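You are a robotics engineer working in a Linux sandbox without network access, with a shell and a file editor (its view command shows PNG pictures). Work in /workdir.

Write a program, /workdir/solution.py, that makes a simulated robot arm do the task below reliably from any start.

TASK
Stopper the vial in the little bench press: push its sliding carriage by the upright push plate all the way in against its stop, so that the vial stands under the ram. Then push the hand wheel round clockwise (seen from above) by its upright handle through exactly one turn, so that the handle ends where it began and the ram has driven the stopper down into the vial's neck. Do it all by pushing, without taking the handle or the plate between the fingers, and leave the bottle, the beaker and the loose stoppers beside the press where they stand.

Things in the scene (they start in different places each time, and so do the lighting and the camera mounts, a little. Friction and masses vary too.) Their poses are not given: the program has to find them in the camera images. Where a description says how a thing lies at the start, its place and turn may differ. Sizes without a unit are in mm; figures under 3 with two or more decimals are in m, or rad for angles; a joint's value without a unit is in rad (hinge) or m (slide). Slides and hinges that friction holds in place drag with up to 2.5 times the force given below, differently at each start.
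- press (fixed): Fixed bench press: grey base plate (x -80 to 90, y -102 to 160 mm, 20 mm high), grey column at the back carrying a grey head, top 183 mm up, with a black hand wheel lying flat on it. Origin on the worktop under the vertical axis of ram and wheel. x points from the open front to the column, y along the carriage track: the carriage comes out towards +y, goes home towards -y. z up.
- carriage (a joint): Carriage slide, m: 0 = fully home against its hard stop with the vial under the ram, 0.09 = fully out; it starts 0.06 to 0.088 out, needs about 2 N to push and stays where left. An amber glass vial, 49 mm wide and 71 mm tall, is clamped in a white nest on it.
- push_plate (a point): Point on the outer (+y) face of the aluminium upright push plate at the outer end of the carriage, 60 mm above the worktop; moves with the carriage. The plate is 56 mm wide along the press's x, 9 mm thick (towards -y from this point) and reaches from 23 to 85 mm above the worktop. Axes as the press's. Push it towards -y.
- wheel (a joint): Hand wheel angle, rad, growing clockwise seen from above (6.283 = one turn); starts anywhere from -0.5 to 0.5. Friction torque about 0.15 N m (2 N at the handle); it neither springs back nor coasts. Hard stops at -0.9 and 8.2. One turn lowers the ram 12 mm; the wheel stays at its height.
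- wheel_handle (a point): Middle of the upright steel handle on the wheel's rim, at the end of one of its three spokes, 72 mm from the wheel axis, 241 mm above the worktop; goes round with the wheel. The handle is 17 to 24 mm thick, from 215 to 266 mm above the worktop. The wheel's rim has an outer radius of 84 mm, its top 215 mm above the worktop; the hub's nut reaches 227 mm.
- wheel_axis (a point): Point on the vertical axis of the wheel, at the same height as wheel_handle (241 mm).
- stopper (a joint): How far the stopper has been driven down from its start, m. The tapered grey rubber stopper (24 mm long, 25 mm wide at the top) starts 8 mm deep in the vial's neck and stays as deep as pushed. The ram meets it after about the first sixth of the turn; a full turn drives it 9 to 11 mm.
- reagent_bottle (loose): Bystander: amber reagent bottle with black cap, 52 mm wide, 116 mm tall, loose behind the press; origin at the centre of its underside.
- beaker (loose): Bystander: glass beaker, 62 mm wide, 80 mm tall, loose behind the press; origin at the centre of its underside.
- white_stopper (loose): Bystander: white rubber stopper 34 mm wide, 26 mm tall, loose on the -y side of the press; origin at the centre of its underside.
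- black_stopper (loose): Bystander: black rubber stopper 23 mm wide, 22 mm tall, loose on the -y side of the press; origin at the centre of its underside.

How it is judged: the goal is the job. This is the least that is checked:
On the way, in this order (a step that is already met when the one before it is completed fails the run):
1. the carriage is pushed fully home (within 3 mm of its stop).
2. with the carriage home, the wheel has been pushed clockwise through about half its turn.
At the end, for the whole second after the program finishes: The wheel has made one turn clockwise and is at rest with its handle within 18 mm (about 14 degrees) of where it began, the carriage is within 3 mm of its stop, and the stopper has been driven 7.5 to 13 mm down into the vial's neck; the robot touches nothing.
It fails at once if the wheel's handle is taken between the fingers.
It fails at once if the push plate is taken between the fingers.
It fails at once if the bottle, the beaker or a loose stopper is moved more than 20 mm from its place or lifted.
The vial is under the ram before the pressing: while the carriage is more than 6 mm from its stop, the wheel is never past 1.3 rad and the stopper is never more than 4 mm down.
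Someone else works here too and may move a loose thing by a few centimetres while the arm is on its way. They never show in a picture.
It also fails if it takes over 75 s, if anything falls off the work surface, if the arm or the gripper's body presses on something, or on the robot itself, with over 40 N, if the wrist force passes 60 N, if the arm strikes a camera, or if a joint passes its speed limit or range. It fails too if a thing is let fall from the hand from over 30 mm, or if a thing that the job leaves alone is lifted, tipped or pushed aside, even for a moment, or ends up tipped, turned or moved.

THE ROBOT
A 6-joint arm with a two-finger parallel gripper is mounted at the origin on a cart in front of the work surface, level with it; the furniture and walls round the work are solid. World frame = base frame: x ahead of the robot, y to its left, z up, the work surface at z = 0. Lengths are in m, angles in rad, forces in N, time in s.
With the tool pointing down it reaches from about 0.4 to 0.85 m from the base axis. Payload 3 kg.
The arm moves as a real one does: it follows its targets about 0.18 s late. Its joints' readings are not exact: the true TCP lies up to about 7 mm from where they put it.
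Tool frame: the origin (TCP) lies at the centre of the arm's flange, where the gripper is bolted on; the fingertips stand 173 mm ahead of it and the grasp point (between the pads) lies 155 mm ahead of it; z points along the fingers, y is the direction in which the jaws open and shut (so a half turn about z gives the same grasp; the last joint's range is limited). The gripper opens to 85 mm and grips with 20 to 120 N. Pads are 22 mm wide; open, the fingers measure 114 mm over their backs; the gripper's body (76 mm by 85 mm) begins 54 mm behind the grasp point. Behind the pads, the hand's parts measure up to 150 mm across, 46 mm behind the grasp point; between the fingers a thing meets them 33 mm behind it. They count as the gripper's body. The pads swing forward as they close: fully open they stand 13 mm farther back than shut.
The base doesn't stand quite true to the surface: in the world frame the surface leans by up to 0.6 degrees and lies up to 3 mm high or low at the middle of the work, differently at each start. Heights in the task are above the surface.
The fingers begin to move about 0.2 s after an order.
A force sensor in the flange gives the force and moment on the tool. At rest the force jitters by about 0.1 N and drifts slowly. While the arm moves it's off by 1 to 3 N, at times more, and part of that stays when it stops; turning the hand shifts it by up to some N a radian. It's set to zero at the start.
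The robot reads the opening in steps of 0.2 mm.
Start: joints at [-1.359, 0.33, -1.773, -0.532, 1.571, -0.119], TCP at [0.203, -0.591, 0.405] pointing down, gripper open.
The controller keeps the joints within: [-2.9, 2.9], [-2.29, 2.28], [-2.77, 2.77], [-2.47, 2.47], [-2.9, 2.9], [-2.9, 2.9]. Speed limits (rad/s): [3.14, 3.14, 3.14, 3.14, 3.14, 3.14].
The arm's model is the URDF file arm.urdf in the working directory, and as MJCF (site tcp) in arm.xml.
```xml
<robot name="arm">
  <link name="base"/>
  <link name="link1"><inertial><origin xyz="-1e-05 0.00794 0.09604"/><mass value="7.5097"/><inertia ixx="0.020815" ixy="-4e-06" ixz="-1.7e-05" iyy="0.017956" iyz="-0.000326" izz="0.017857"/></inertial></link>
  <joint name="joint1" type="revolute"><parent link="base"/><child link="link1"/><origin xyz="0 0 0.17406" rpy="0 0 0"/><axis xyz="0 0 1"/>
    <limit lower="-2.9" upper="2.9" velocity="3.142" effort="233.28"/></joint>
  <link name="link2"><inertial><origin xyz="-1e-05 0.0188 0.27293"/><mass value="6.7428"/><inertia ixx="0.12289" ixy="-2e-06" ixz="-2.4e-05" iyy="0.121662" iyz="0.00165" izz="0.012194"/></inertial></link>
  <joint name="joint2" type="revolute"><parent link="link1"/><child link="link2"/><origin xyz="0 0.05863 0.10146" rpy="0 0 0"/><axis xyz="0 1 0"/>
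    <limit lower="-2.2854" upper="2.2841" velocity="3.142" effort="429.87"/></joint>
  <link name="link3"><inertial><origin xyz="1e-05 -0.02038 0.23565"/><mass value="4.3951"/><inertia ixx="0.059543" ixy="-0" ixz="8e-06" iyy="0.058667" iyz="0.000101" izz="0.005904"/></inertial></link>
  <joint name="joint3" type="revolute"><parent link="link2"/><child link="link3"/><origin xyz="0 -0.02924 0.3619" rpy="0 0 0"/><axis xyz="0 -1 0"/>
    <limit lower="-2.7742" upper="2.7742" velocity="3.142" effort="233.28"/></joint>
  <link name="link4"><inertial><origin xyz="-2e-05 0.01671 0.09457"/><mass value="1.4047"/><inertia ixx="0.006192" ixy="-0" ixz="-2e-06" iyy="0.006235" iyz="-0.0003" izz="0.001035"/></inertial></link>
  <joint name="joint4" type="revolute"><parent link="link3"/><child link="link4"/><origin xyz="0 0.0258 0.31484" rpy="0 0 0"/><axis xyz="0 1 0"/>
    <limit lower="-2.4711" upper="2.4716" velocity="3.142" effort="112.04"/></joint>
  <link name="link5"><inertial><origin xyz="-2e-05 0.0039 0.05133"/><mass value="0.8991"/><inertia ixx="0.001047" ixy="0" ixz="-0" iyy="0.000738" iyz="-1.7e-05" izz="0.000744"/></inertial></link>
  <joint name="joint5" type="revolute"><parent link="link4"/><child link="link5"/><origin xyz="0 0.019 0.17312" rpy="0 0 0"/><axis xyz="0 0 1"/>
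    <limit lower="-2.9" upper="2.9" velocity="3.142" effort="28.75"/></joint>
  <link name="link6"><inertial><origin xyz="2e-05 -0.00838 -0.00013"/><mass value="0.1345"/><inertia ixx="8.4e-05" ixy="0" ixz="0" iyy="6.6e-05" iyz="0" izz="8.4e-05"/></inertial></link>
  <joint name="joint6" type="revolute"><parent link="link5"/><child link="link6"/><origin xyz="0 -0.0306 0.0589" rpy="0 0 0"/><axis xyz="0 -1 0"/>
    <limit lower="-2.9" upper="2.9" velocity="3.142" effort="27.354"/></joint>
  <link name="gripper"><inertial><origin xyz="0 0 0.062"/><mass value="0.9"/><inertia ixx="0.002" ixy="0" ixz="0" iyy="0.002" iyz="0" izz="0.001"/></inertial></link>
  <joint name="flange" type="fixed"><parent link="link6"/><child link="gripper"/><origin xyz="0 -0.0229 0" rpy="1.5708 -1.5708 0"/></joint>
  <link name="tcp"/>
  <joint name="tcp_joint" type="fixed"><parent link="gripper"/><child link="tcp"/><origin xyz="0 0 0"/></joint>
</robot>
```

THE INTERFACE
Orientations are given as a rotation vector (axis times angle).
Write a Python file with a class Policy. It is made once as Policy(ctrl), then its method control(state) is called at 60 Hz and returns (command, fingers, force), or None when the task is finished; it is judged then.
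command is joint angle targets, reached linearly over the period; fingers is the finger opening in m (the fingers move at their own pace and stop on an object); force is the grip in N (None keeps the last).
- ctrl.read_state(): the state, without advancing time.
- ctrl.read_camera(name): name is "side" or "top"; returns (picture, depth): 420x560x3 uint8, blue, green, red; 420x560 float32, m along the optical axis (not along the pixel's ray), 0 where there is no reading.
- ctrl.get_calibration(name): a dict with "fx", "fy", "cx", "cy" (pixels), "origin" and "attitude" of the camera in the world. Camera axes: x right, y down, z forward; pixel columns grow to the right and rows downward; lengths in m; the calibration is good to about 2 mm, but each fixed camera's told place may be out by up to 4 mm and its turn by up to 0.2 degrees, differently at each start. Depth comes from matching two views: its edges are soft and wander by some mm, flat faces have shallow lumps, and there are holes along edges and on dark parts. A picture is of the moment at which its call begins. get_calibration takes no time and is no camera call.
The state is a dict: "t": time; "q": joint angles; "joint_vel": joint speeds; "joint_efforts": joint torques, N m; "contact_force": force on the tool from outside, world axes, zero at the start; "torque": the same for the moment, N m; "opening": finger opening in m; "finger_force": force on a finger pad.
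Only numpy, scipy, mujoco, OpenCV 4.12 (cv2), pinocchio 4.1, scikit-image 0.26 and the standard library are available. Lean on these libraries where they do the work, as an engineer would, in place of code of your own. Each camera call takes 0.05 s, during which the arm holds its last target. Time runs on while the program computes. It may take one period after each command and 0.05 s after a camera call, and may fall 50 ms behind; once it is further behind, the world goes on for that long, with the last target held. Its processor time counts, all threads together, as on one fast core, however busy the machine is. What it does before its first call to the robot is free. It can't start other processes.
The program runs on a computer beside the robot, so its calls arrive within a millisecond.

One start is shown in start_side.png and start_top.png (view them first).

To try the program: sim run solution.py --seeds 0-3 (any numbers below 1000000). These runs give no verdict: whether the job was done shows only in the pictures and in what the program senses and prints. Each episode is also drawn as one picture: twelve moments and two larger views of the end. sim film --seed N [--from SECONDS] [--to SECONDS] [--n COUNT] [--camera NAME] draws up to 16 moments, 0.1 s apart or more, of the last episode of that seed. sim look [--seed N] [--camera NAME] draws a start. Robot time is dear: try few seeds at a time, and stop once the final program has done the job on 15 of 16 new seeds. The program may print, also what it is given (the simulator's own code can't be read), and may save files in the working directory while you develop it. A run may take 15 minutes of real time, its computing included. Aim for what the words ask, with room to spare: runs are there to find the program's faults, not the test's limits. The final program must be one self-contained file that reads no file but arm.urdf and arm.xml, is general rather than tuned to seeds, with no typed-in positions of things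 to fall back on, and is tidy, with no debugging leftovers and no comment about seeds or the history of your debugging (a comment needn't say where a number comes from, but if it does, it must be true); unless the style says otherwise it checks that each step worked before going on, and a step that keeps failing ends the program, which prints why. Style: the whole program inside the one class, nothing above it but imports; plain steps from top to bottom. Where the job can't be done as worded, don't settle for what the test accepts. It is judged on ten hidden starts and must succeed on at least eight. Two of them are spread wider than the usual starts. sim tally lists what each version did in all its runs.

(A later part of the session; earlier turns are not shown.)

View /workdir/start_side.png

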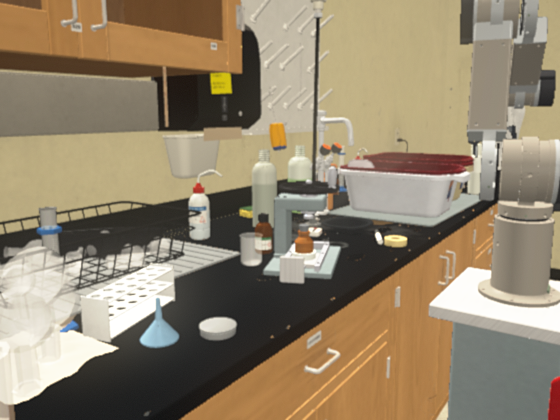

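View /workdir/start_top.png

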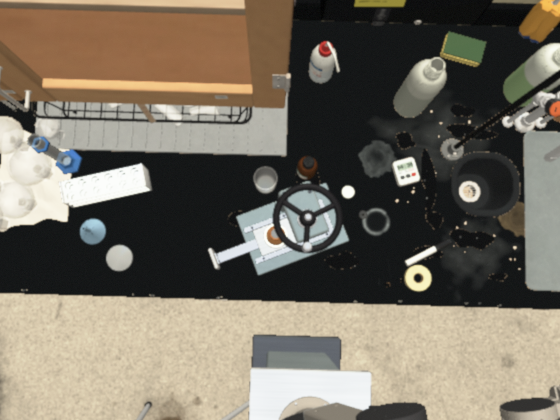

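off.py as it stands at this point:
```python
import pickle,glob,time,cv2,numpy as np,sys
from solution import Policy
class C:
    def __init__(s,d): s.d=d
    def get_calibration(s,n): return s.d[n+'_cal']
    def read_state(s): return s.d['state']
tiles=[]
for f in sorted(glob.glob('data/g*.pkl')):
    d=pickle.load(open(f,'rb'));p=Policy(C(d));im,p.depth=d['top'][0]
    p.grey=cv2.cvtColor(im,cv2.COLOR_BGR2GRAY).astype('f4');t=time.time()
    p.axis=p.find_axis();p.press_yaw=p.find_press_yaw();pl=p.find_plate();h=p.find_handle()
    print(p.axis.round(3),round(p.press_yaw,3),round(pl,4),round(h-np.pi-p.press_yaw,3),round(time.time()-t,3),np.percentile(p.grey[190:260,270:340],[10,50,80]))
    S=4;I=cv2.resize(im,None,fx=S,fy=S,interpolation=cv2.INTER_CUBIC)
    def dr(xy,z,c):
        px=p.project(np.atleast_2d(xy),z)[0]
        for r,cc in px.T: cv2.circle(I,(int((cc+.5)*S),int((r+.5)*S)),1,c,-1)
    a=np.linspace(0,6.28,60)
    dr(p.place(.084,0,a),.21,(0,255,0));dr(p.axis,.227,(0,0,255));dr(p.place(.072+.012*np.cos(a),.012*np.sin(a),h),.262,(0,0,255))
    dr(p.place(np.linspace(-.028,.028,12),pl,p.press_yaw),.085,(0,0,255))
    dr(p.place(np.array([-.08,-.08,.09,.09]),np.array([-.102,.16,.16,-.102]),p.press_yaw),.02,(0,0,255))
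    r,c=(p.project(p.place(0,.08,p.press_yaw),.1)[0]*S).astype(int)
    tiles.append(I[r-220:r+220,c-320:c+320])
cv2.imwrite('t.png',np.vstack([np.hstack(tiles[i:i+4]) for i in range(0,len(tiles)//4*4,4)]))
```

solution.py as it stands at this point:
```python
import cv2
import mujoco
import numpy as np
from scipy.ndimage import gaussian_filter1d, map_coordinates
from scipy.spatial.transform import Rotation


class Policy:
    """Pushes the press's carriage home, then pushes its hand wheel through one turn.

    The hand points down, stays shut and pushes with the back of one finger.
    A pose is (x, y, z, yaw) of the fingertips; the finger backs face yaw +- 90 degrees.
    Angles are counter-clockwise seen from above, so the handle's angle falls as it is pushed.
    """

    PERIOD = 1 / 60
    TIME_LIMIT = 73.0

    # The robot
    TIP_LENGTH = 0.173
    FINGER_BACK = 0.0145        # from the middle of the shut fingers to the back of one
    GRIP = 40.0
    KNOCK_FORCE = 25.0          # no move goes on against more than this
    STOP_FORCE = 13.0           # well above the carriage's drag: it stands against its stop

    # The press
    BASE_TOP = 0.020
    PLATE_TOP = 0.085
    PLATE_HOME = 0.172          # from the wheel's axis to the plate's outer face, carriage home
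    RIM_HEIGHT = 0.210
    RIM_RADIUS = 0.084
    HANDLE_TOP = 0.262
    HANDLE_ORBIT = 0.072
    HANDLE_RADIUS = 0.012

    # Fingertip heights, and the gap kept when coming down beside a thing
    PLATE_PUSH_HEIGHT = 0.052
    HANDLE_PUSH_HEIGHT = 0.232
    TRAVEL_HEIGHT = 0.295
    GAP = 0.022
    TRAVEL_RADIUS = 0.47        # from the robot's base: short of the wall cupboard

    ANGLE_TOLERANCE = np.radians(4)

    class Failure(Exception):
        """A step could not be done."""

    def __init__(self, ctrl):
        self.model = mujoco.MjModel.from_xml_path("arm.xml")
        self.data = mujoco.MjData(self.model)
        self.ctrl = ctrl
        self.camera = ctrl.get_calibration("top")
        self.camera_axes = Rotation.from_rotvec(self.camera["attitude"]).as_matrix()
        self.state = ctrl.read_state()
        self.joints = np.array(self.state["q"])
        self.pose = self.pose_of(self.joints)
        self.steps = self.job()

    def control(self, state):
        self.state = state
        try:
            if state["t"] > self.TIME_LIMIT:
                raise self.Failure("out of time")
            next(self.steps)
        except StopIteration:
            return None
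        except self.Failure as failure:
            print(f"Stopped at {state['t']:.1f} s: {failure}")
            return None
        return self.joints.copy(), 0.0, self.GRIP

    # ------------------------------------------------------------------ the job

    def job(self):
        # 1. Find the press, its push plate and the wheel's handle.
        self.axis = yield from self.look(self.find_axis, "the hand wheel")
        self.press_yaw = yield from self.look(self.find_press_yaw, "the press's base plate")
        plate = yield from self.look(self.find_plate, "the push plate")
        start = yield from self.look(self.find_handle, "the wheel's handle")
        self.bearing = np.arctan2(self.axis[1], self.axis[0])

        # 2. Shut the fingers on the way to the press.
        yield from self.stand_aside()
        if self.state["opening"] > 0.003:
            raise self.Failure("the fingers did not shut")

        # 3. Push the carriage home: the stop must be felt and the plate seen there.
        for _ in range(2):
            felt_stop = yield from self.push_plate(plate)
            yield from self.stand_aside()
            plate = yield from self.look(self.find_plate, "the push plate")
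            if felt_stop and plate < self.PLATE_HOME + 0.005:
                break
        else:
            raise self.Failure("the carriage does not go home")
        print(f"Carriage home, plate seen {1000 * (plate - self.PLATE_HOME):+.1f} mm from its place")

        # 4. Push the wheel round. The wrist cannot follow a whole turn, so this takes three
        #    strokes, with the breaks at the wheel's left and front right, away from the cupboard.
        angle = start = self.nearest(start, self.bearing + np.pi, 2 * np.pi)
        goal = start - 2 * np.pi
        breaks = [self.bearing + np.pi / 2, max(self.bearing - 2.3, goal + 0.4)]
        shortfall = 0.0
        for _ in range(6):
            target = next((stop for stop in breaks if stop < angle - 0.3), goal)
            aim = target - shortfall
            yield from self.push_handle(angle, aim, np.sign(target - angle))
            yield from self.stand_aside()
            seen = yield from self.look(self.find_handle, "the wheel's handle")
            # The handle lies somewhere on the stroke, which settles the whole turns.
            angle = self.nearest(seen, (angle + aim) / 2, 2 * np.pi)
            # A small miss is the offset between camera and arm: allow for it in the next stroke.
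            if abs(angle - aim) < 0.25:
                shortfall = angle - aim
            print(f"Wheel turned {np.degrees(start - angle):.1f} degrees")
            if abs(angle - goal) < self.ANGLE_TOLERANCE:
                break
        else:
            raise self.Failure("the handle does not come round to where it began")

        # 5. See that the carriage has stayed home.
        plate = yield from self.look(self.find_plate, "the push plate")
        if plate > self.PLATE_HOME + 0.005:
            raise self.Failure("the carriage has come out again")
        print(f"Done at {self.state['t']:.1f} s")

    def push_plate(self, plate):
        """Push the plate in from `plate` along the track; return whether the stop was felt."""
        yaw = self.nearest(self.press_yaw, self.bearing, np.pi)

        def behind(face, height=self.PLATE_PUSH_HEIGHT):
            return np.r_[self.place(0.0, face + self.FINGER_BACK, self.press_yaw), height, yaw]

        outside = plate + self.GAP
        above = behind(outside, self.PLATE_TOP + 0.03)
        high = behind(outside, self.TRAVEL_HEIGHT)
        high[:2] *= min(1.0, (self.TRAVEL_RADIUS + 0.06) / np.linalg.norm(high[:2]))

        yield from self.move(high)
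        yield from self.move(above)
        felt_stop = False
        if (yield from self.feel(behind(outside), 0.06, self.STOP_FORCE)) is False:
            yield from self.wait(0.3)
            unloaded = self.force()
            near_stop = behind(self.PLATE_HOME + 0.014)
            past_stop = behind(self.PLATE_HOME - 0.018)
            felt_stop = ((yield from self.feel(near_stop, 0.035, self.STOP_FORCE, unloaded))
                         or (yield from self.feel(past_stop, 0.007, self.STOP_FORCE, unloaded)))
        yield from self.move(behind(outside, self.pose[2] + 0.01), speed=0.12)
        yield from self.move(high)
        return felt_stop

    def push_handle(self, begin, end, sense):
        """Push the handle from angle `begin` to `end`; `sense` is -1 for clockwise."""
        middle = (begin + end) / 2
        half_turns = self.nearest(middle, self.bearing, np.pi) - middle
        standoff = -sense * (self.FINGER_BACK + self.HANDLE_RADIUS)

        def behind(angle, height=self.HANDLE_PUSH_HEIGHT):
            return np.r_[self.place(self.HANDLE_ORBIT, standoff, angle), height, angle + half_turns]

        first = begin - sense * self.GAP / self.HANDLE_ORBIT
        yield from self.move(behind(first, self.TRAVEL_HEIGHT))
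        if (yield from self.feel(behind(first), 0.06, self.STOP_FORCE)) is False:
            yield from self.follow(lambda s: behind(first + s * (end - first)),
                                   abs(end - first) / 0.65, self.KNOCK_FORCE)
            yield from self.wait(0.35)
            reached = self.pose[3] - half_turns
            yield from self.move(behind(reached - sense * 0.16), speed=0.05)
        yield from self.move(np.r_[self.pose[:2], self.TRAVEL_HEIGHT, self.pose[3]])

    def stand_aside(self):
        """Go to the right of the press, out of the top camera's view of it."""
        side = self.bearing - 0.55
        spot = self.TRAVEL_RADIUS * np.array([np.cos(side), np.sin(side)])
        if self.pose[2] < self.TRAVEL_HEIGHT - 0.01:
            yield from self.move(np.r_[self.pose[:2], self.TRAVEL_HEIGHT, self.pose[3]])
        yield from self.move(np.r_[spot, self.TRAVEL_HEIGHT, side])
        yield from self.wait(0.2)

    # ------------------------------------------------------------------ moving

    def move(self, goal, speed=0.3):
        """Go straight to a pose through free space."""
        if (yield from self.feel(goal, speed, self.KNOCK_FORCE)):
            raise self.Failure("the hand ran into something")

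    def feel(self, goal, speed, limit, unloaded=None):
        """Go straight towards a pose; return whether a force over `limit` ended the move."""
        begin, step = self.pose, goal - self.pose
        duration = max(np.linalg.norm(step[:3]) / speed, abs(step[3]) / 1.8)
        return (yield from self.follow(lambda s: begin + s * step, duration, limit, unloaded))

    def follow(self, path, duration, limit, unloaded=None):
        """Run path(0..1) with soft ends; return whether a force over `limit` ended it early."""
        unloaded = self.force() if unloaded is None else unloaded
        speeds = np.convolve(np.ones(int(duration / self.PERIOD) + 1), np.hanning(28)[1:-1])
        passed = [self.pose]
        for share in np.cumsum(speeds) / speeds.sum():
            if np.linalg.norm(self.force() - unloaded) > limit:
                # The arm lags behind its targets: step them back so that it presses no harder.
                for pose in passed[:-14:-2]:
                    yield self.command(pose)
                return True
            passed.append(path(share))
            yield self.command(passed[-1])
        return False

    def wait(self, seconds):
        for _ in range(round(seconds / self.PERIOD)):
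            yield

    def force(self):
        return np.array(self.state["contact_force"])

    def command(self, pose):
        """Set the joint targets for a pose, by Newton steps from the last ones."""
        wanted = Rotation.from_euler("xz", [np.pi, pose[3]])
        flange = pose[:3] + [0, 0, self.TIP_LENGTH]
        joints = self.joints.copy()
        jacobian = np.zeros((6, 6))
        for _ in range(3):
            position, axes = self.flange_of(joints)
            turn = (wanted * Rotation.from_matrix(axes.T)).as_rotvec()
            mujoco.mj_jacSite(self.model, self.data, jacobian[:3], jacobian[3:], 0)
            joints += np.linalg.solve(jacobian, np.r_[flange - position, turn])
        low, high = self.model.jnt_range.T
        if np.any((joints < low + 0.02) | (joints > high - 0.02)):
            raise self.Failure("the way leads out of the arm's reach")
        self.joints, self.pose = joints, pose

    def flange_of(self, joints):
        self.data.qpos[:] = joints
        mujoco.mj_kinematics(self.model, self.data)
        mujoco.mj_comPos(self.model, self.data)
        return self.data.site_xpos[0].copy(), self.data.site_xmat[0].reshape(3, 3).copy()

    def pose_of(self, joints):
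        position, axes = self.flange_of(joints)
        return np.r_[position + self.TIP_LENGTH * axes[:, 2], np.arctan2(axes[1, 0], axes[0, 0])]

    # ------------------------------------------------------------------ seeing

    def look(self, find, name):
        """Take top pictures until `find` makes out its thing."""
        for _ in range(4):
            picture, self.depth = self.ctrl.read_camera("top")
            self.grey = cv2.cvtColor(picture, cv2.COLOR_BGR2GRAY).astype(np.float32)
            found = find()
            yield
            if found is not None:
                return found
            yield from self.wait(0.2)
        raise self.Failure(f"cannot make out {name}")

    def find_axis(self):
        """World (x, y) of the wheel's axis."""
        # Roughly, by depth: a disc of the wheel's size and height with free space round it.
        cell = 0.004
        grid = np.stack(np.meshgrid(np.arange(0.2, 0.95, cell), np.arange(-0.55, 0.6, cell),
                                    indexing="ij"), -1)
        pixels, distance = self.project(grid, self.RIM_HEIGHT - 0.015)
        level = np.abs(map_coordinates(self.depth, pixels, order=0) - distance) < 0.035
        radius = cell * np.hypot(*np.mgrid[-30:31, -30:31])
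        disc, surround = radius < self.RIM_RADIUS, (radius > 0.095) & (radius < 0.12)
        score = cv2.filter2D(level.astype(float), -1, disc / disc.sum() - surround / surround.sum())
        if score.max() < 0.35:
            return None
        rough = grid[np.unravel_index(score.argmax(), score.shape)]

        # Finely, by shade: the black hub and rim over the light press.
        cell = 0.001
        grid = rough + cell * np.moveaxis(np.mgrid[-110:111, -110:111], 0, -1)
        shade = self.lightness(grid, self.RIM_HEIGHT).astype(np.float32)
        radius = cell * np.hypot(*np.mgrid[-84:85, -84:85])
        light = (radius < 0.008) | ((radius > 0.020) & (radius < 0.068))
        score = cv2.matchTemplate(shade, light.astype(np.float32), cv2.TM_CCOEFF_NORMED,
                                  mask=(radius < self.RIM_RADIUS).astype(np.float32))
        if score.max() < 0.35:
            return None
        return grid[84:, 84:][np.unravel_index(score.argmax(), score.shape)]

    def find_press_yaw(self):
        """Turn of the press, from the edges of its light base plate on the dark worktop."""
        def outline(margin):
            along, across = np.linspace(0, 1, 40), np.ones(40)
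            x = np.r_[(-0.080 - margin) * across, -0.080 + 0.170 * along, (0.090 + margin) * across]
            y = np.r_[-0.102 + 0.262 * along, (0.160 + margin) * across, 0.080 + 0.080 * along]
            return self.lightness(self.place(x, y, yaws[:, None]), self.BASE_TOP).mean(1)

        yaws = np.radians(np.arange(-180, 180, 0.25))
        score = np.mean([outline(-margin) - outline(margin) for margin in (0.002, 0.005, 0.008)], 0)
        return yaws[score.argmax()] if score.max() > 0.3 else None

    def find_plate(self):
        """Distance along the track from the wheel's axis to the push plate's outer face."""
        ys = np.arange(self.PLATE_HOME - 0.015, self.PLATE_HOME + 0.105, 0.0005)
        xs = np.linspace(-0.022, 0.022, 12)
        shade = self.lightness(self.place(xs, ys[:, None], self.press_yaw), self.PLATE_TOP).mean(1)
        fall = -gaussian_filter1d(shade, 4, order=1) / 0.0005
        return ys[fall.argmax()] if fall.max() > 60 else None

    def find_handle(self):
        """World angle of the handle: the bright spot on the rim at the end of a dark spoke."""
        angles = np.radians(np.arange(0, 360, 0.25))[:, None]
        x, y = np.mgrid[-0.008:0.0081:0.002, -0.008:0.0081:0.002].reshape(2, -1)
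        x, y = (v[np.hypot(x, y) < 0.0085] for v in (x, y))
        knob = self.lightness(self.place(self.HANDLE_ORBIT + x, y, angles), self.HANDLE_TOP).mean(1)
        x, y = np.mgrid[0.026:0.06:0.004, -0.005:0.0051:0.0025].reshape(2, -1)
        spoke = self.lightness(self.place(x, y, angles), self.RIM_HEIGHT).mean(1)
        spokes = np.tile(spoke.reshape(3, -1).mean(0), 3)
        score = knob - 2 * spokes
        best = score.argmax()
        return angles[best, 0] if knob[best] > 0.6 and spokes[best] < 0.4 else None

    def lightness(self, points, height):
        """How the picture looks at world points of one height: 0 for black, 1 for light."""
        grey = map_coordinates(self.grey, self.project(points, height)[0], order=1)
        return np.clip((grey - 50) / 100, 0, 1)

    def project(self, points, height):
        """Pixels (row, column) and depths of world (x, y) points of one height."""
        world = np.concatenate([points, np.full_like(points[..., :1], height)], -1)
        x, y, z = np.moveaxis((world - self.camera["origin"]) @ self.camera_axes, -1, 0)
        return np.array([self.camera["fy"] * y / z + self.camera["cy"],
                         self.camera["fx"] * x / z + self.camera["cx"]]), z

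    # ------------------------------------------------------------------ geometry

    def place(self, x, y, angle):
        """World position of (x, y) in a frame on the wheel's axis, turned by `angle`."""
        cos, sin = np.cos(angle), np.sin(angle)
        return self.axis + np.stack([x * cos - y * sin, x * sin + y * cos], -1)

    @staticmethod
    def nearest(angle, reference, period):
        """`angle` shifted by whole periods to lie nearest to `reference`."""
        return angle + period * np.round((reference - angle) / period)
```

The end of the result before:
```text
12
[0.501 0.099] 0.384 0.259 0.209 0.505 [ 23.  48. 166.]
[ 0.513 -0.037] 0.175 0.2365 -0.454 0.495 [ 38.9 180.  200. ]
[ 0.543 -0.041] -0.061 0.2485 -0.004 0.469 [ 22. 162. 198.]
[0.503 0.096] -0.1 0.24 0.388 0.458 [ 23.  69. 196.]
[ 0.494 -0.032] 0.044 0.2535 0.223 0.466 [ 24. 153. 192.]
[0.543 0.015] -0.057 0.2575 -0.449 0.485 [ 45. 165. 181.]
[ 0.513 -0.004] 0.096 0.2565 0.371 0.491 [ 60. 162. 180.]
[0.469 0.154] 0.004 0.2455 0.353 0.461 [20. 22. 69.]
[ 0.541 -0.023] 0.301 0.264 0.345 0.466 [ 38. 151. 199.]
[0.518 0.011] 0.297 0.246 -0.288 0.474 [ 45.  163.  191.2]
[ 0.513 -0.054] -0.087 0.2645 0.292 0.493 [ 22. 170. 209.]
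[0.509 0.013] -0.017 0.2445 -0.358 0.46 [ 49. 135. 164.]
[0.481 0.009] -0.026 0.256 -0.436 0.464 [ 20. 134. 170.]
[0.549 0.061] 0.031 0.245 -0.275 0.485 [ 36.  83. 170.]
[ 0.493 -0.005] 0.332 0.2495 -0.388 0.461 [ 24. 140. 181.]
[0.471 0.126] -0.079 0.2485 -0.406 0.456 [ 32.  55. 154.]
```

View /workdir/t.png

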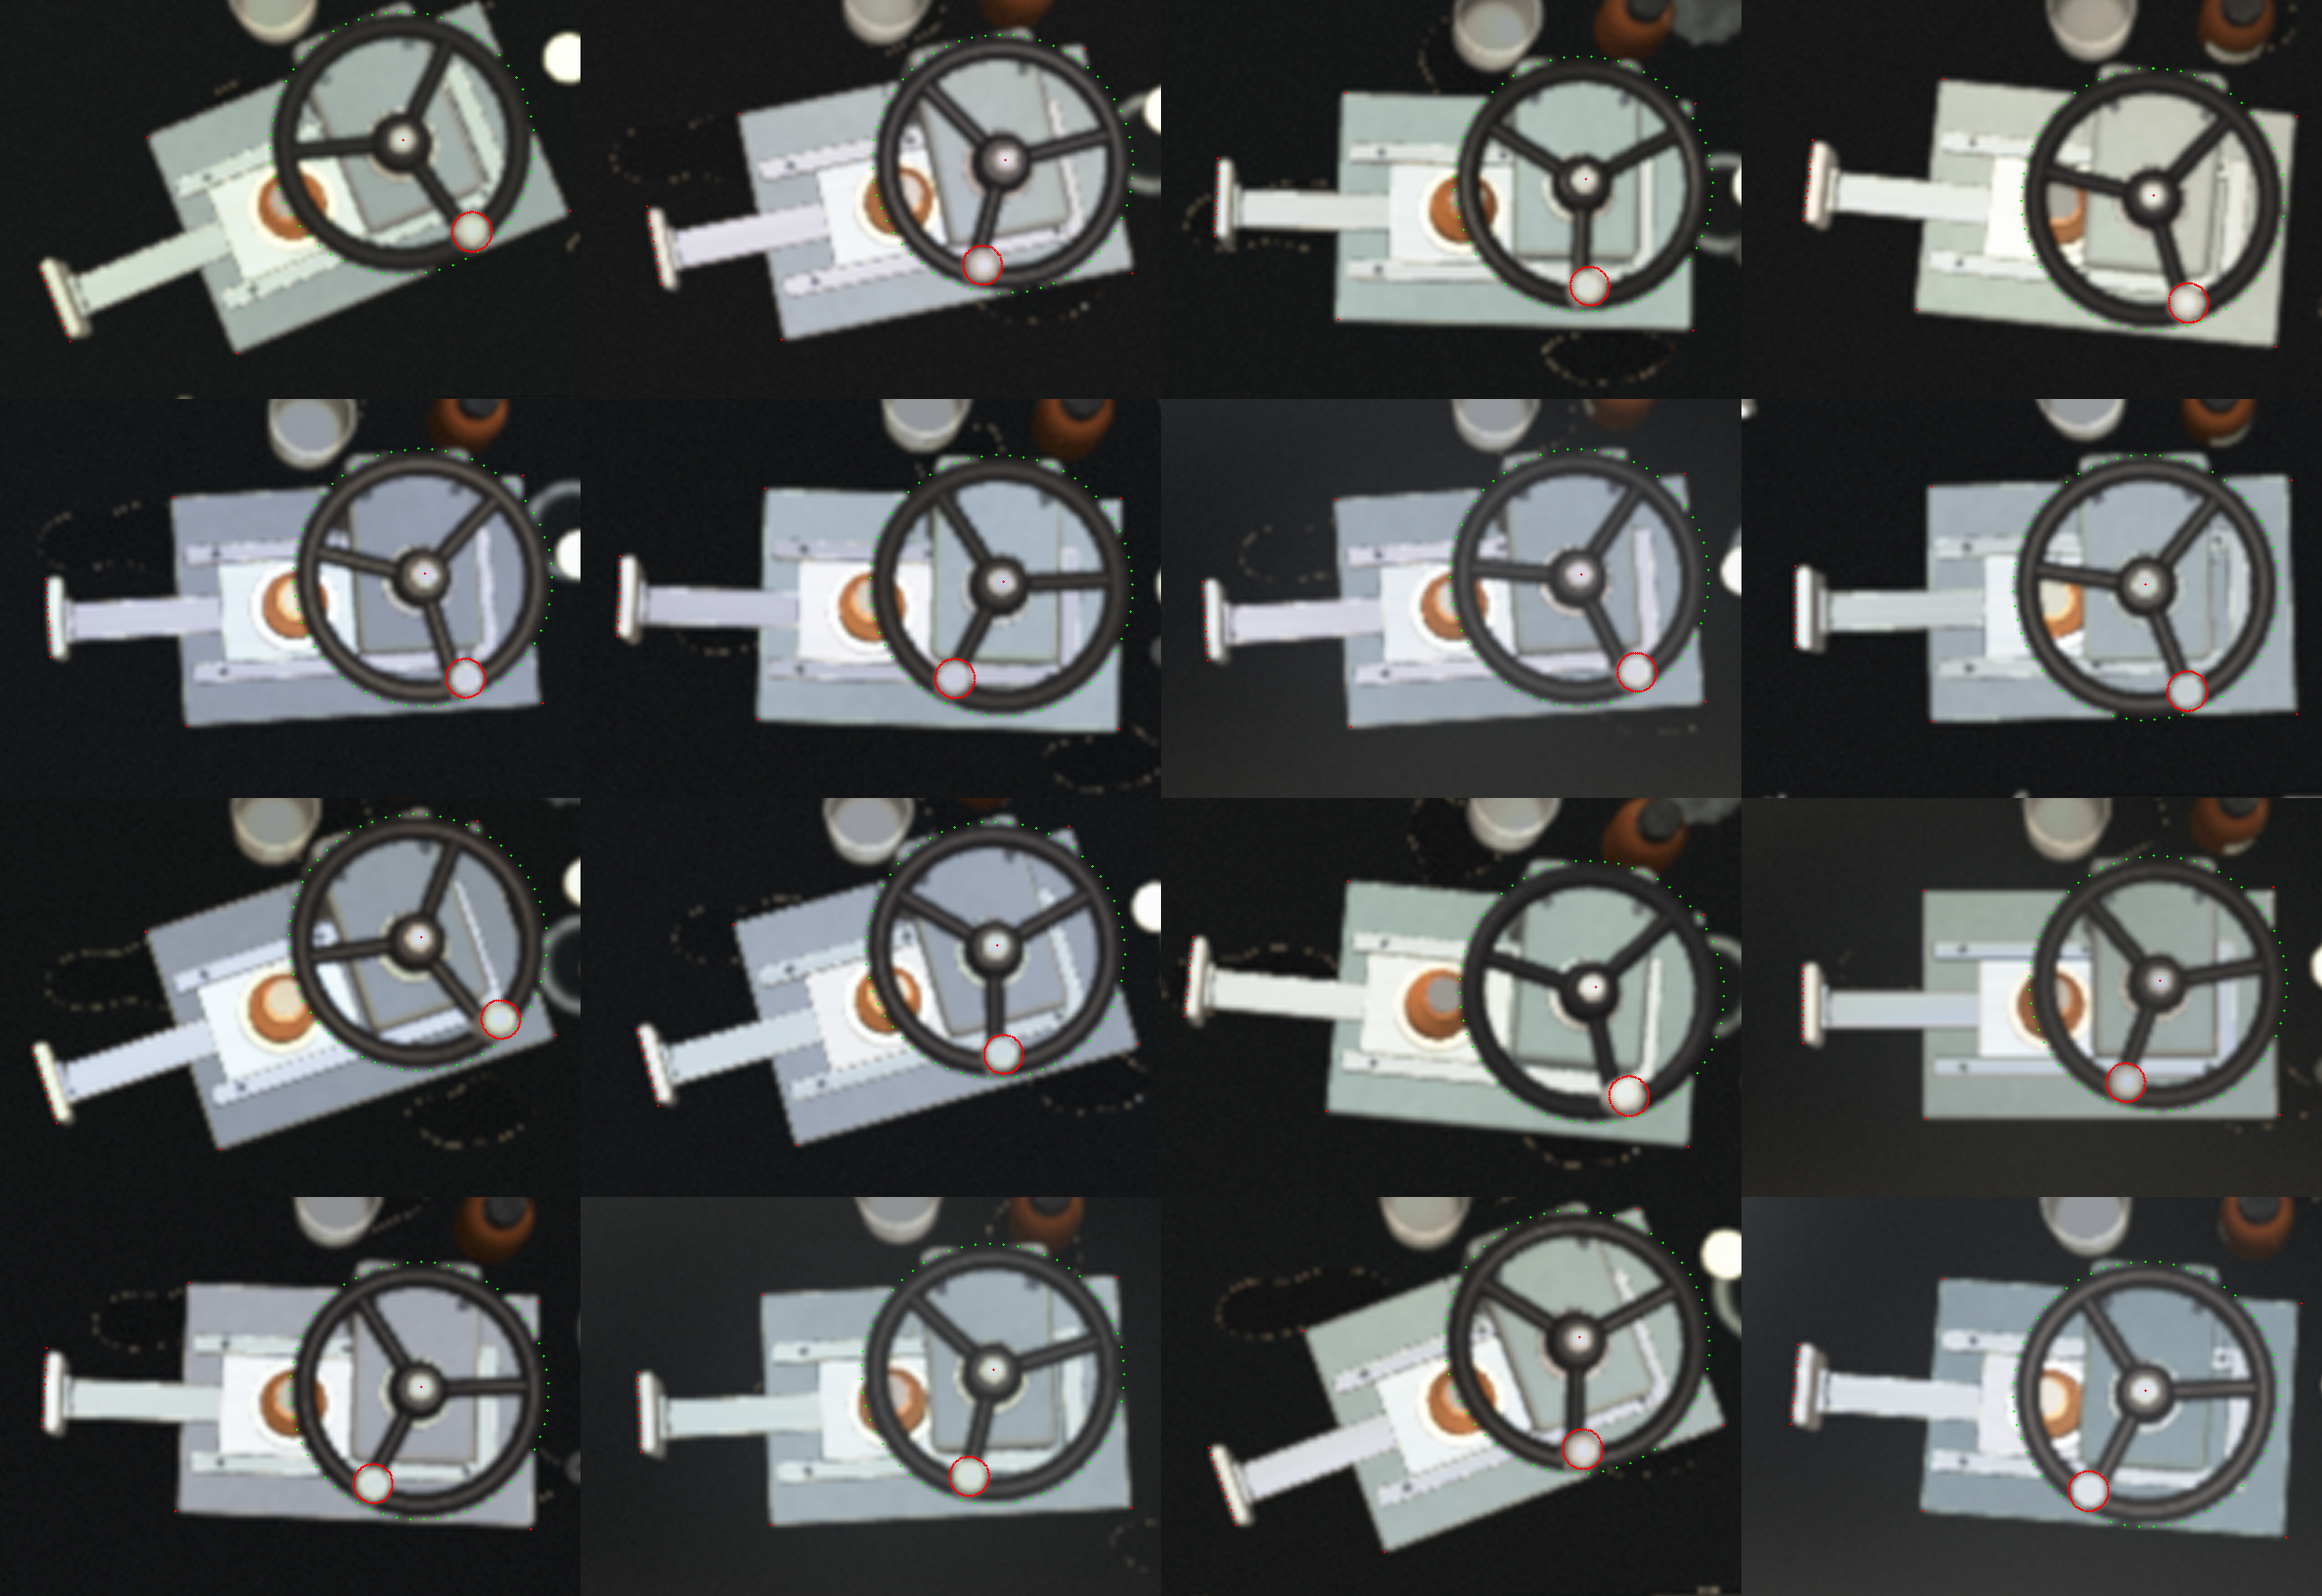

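```bash
cd /workdir; python3 - <<'E'
s=open('solution.py').read()
s=s.replace("PLATE_HOME = 0.172 ","PLATE_HOME = 0.176 ")
s=s.replace('''        # Finely, by shade: the black hub and rim over the light press.
''','''        # Under this lighting, the wheel shows what black is and the press below it what light is.
        wheel = np.linalg.norm(grid - rough, axis=-1) < self.RIM_RADIUS
        greys = map_coordinates(self.grey, pixels[:, wheel], order=1)
        self.black, self.light = np.percentile(greys, [20, 65])

        # Finely, by shade: the black hub and rim over the light press.
''')
s=s.replace("(grey - 50) / 100","(grey - self.black) / (self.light - self.black)")
open('solution.py','w').write(s)
E
sed -i 's/,np.percentile(p.grey.*$/,p.black,p.light)/' off.py; python3 off.py
cat > mkdev.sh <<'E'
cat solution.py > dev.py
cat >> dev.py <<'F'

import pickle, time
Base = Policy
class Policy(Base):
    def __init__(s, ctrl):
        super().__init__(ctrl); s.log=[]; s.pics=[]
    def look(s, find, name):
        r = yield from super().look(find, name)
        s.pics.append((name, s.state['t'], r, s.grey.astype('u1')))
        return r
    def control(s, state):
        r = super().control(state)
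        s.log.append(np.r_[state['t'], s.pose, s.pose_of(state['q']), state['contact_force'], state['torque'], state['q'], state['opening']])
        if r is None:
            side=s.ctrl.read_camera('side')[0]
            pickle.dump(dict(log=np.array(s.log),pics=s.pics,axis=s.axis,yaw=s.press_yaw,cam=s.camera,side=side,sidecal=s.ctrl.get_calibration('side')),open('/workdir/data/r%d.pkl'%time.time_ns(),'wb'))
        return r
F
E
cat > plot.py <<'E'
import pickle,glob,sys,numpy as np,cv2
n=int(sys.argv[1]) if len(sys.argv)>1 else 1
out=[]
for f in sorted(glob.glob('data/r*.pkl'))[-n:]:
    d=pickle.load(open(f,'rb'));L=d['log'];t=L[:,0]
    I=np.full((330,2000,3),255,'u1')
    def pl(v,sc,c): cv2.polylines(I,[np.c_[t*27,200-v*sc].astype('i4')],False,c)
    for k in range(-20,40,10): cv2.line(I,(0,200-k*6),(2000,200-k*6),(200,200,200))
    for k in range(0,75,5): cv2.putText(I,str(k),(k*27,325),0,.5,(0,0,0))
    yaw=L[:,8];F=L[:,9:12]
    pl(F[:,0]*np.cos(yaw)+F[:,1]*np.sin(yaw),6,(0,0,255));pl(-F[:,0]*np.sin(yaw)+F[:,1]*np.cos(yaw),6,(0,160,0));pl(F[:,2],6,(255,0,0));pl(L[:,7],600,(0,0,0))
    out.append(I);print(d['axis'].round(3),round(d['yaw'],2),'q6',L[:,20].min().round(2),L[:,20].max().round(2),'q3',L[:,17].min().round(2),[round(float(p[2]),4) for p in d['pics'][1:]])
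cv2.imwrite('p.png',np.vstack(out))
E
sh mkdev.sh; sim run dev.py --seeds 0; python3 plot.py; ls pics
```

```text
[0.501 0.099] 0.38 0.2585 0.218 0.493 46.1500747680664 163.40352783203124
[ 0.513 -0.037] 0.179 0.236 -0.458 0.469 59.12864990234375 169.6077850341797
[ 0.543 -0.041] -0.061 0.248 -0.009 0.462 48.02024688720703 173.18865661621095
[0.503 0.096] -0.096 0.24 0.38 0.452 47.01334838867187 178.79060974121097
[ 0.494 -0.032] 0.044 0.2535 0.227 0.487 64.91010284423828 152.4801239013672
[0.543 0.015] -0.052 0.257 -0.458 0.465 52.850588989257815 174.27332763671876
[ 0.513 -0.004] 0.096 0.256 0.367 0.46 66.60244750976562 164.654296875
[0.469 0.154] 0.004 0.245 0.353 0.479 62.906961059570314 169.1907165527344
[ 0.541 -0.023] 0.301 0.264 0.345 0.382 52.02796096801758 147.12750854492188
[0.518 0.011] 0.297 0.2455 -0.292 0.37 56.89342956542969 162.42456970214843
[ 0.513 -0.054] -0.087 0.2645 0.288 0.201 43.47899398803711 169.33953247070312
[0.509 0.013] -0.017 0.2445 -0.358 0.198 55.09947814941406 155.27588806152343
[0.481 0.009] -0.022 0.2555 -0.441 0.208 53.1931510925293 163.2813262939453
[0.549 0.061] 0.031 0.2445 -0.275 0.472 63.378998565673825 164.65218200683594
[ 0.493 -0.005] 0.332 0.2495 -0.384 0.445 54.338644409179686 171.78724060058593
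[0.471 0.126] -0.074 0.248 -0.41 0.5 75.33500823974609 153.76997985839844
seed 0: ran (49.87 s)
  peaks (forces smoothed over 0.04 s; joint_speed as a share of its limit): {'wrist_N': 20.13, 'joint_speed': 0.72}
  printed:
    Carriage home, plate seen +3.0 mm from its place
    Wheel turned 99.8 degrees
    Wheel turned 307.5 degrees
    Wheel turned 361.8 degrees
    Done at 48.5 s
seed 0 drawn, picture: /workdir/pics/film_17_0.png
1 run
[0.503 0.096] -0.1 q6 -1.82 1.93 q3 -2.34 [-0.096, 0.24, 3.4252, 0.179, 1.6842, 4.3415, 3.3947, 0.179]
film_17_0.png
look_1.png
```

View /workdir/pics/film_17_0.png

```bash
cd /workdir; ls -la data/r*; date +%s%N
```

View /workdir/p.png

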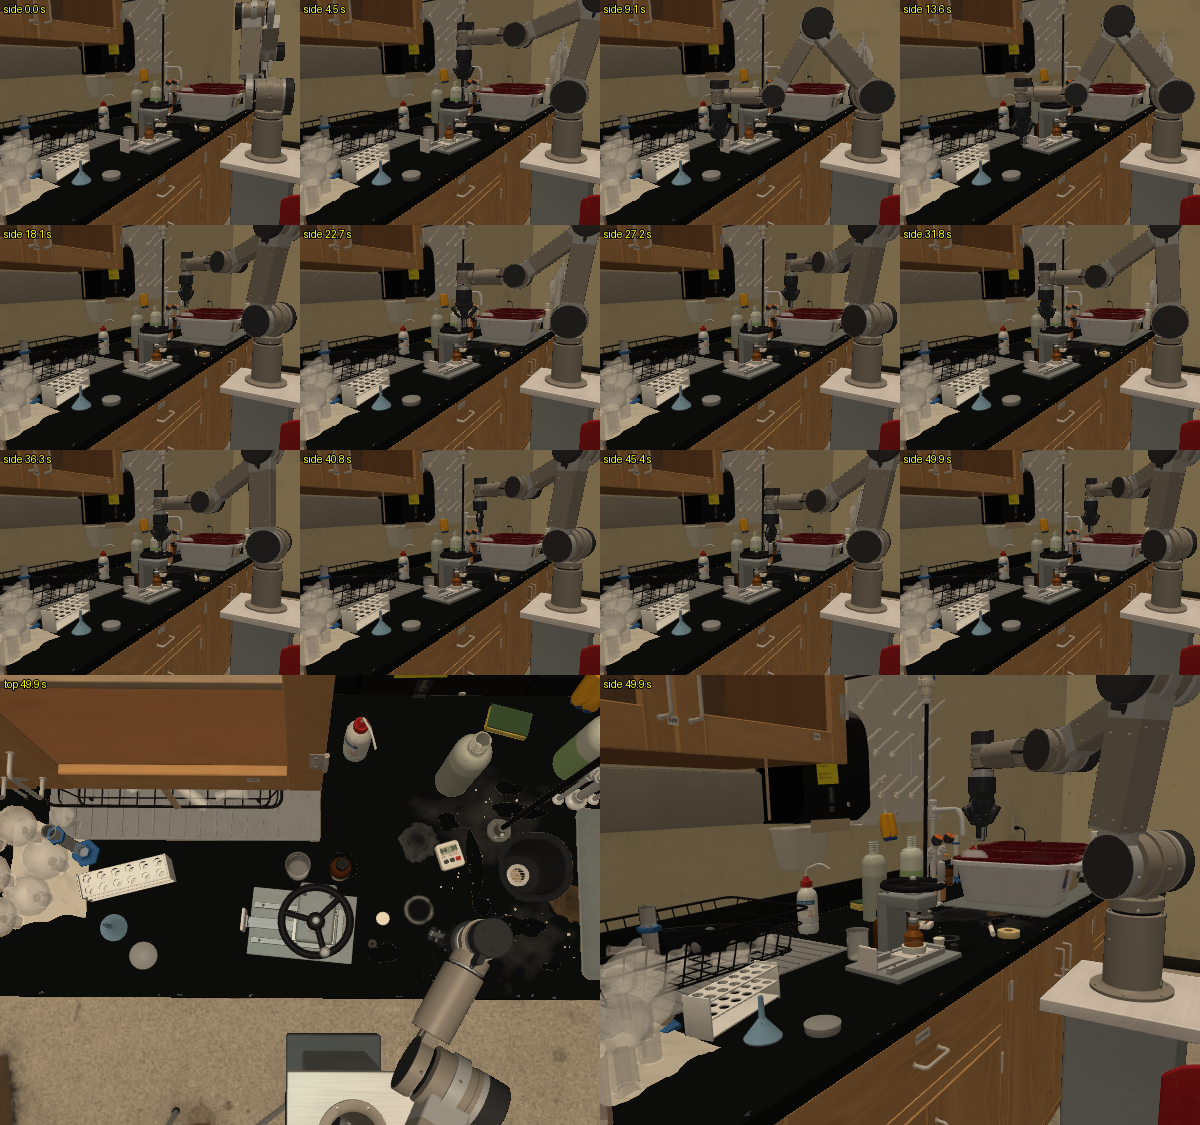

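```text
-rw-r--r-- 1 agent agent 3331637 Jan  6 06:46 data/r1799218005381546137.pkl
1799218020498261716
```

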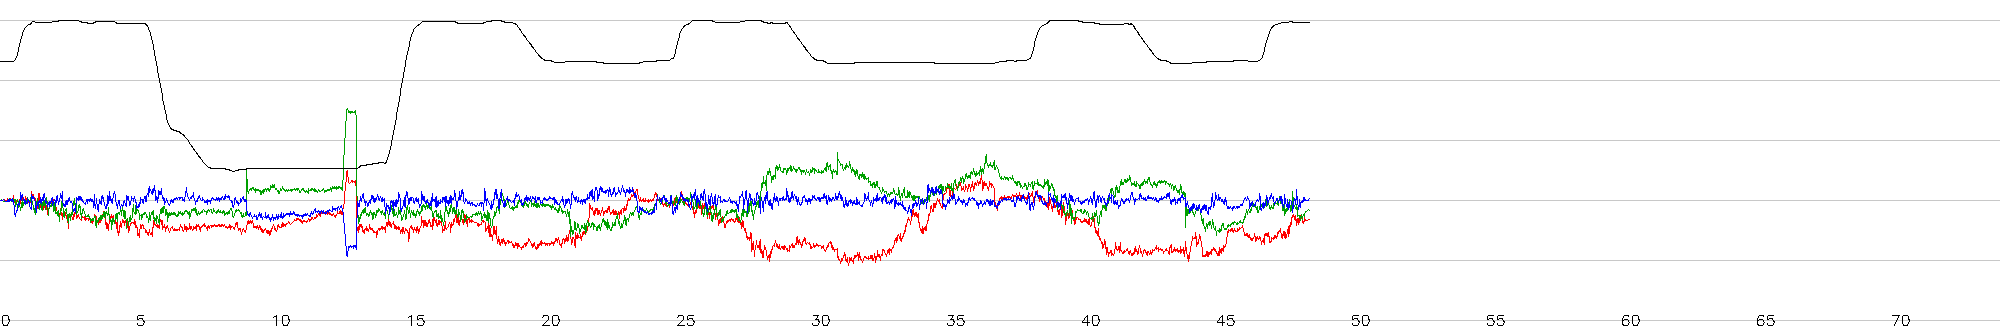

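```bash
cd /workdir; sim film --seed 0 --from 28.5 --to 38 --n 6 --camera side; sim run dev.py --seeds 1-4; python3 plot.py 4
```

View /workdir/p.png

```text
picture: /workdir/pics/part_0_0.png
seed 1: ran (51.03 s)
  peaks (forces smoothed over 0.04 s; joint_speed as a share of its limit): {'wrist_N': 12.91, 'joint_speed': 0.72}
  printed:
    Carriage home, plate seen +2.0 mm from its place
    Wheel turned 113.2 degrees
    Wheel turned 334.8 degrees
    Wheel turned 359.5 degrees
    Done at 49.7 s
seed 2: ran (49.99 s, 0.11 s of it while the program computed)
  peaks (forces smoothed over 0.04 s; joint_speed as a share of its limit): {'wrist_N': 17.13, 'joint_speed': 0.73}
  printed:
    Carriage home, plate seen +2.5 mm from its place
    Wheel turned 94.8 degrees
    Wheel turned 303.0 degrees
    Wheel turned 362.8 degrees
    Done at 48.6 s
seed 3: ran (49.08 s)
  peaks (forces smoothed over 0.04 s; joint_speed as a share of its limit): {'wrist_N': 15.19, 'joint_speed': 0.71}
  printed:
    Carriage home, plate seen +0.0 mm from its place
    Wheel turned 79.8 degrees
    Wheel turned 293.3 degrees
    Wheel turned 360.0 degrees
    Done at 47.7 s
seed 4: ran (50.88 s)
  peaks (forces smoothed over 0.04 s; joint_speed as a share of its limit): {'wrist_N': 17.08, 'joint_speed': 0.72}
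  printed:
    Carriage home, plate seen +1.5 mm from its place
    Wheel turned 59.0 degrees
    Wheel turned 281.8 degrees
    Wheel turned 358.5 degrees
    Done at 49.5 s
seed 1 drawn, picture: /workdir/pics/film_21_1.png
seed 2 drawn, picture: /workdir/pics/film_21_2.png
seed 3 drawn, picture: /workdir/pics/film_21_3.png
seed 4 drawn, picture: /workdir/pics/film_21_4.png
4 run
[0.501 0.099] 0.38 q6 -1.9 2.0 q3 -2.34 [0.3796, 0.2585, 3.7394, 0.178, 1.7628, 4.1801, 3.7481, 0.178]
[ 0.513 -0.037] 0.18 q6 -1.87 1.97 q3 -2.35 [0.1789, 0.236, 2.8623, 0.176, 1.4704, 4.0273, 2.8623, 0.176]
[0.543 0.015] -0.05 q6 -1.91 2.02 q3 -2.26 [-0.0524, 0.257, 2.6311, 0.1775, 1.6013, 3.9968, 2.6573, 0.1775]
[ 0.543 -0.041] -0.06 q6 -1.82 1.94 q3 -2.25 [-0.0611, 0.248, 3.0718, 0.1785, 1.4181, 4.0666, 3.0238, 0.1785]
```

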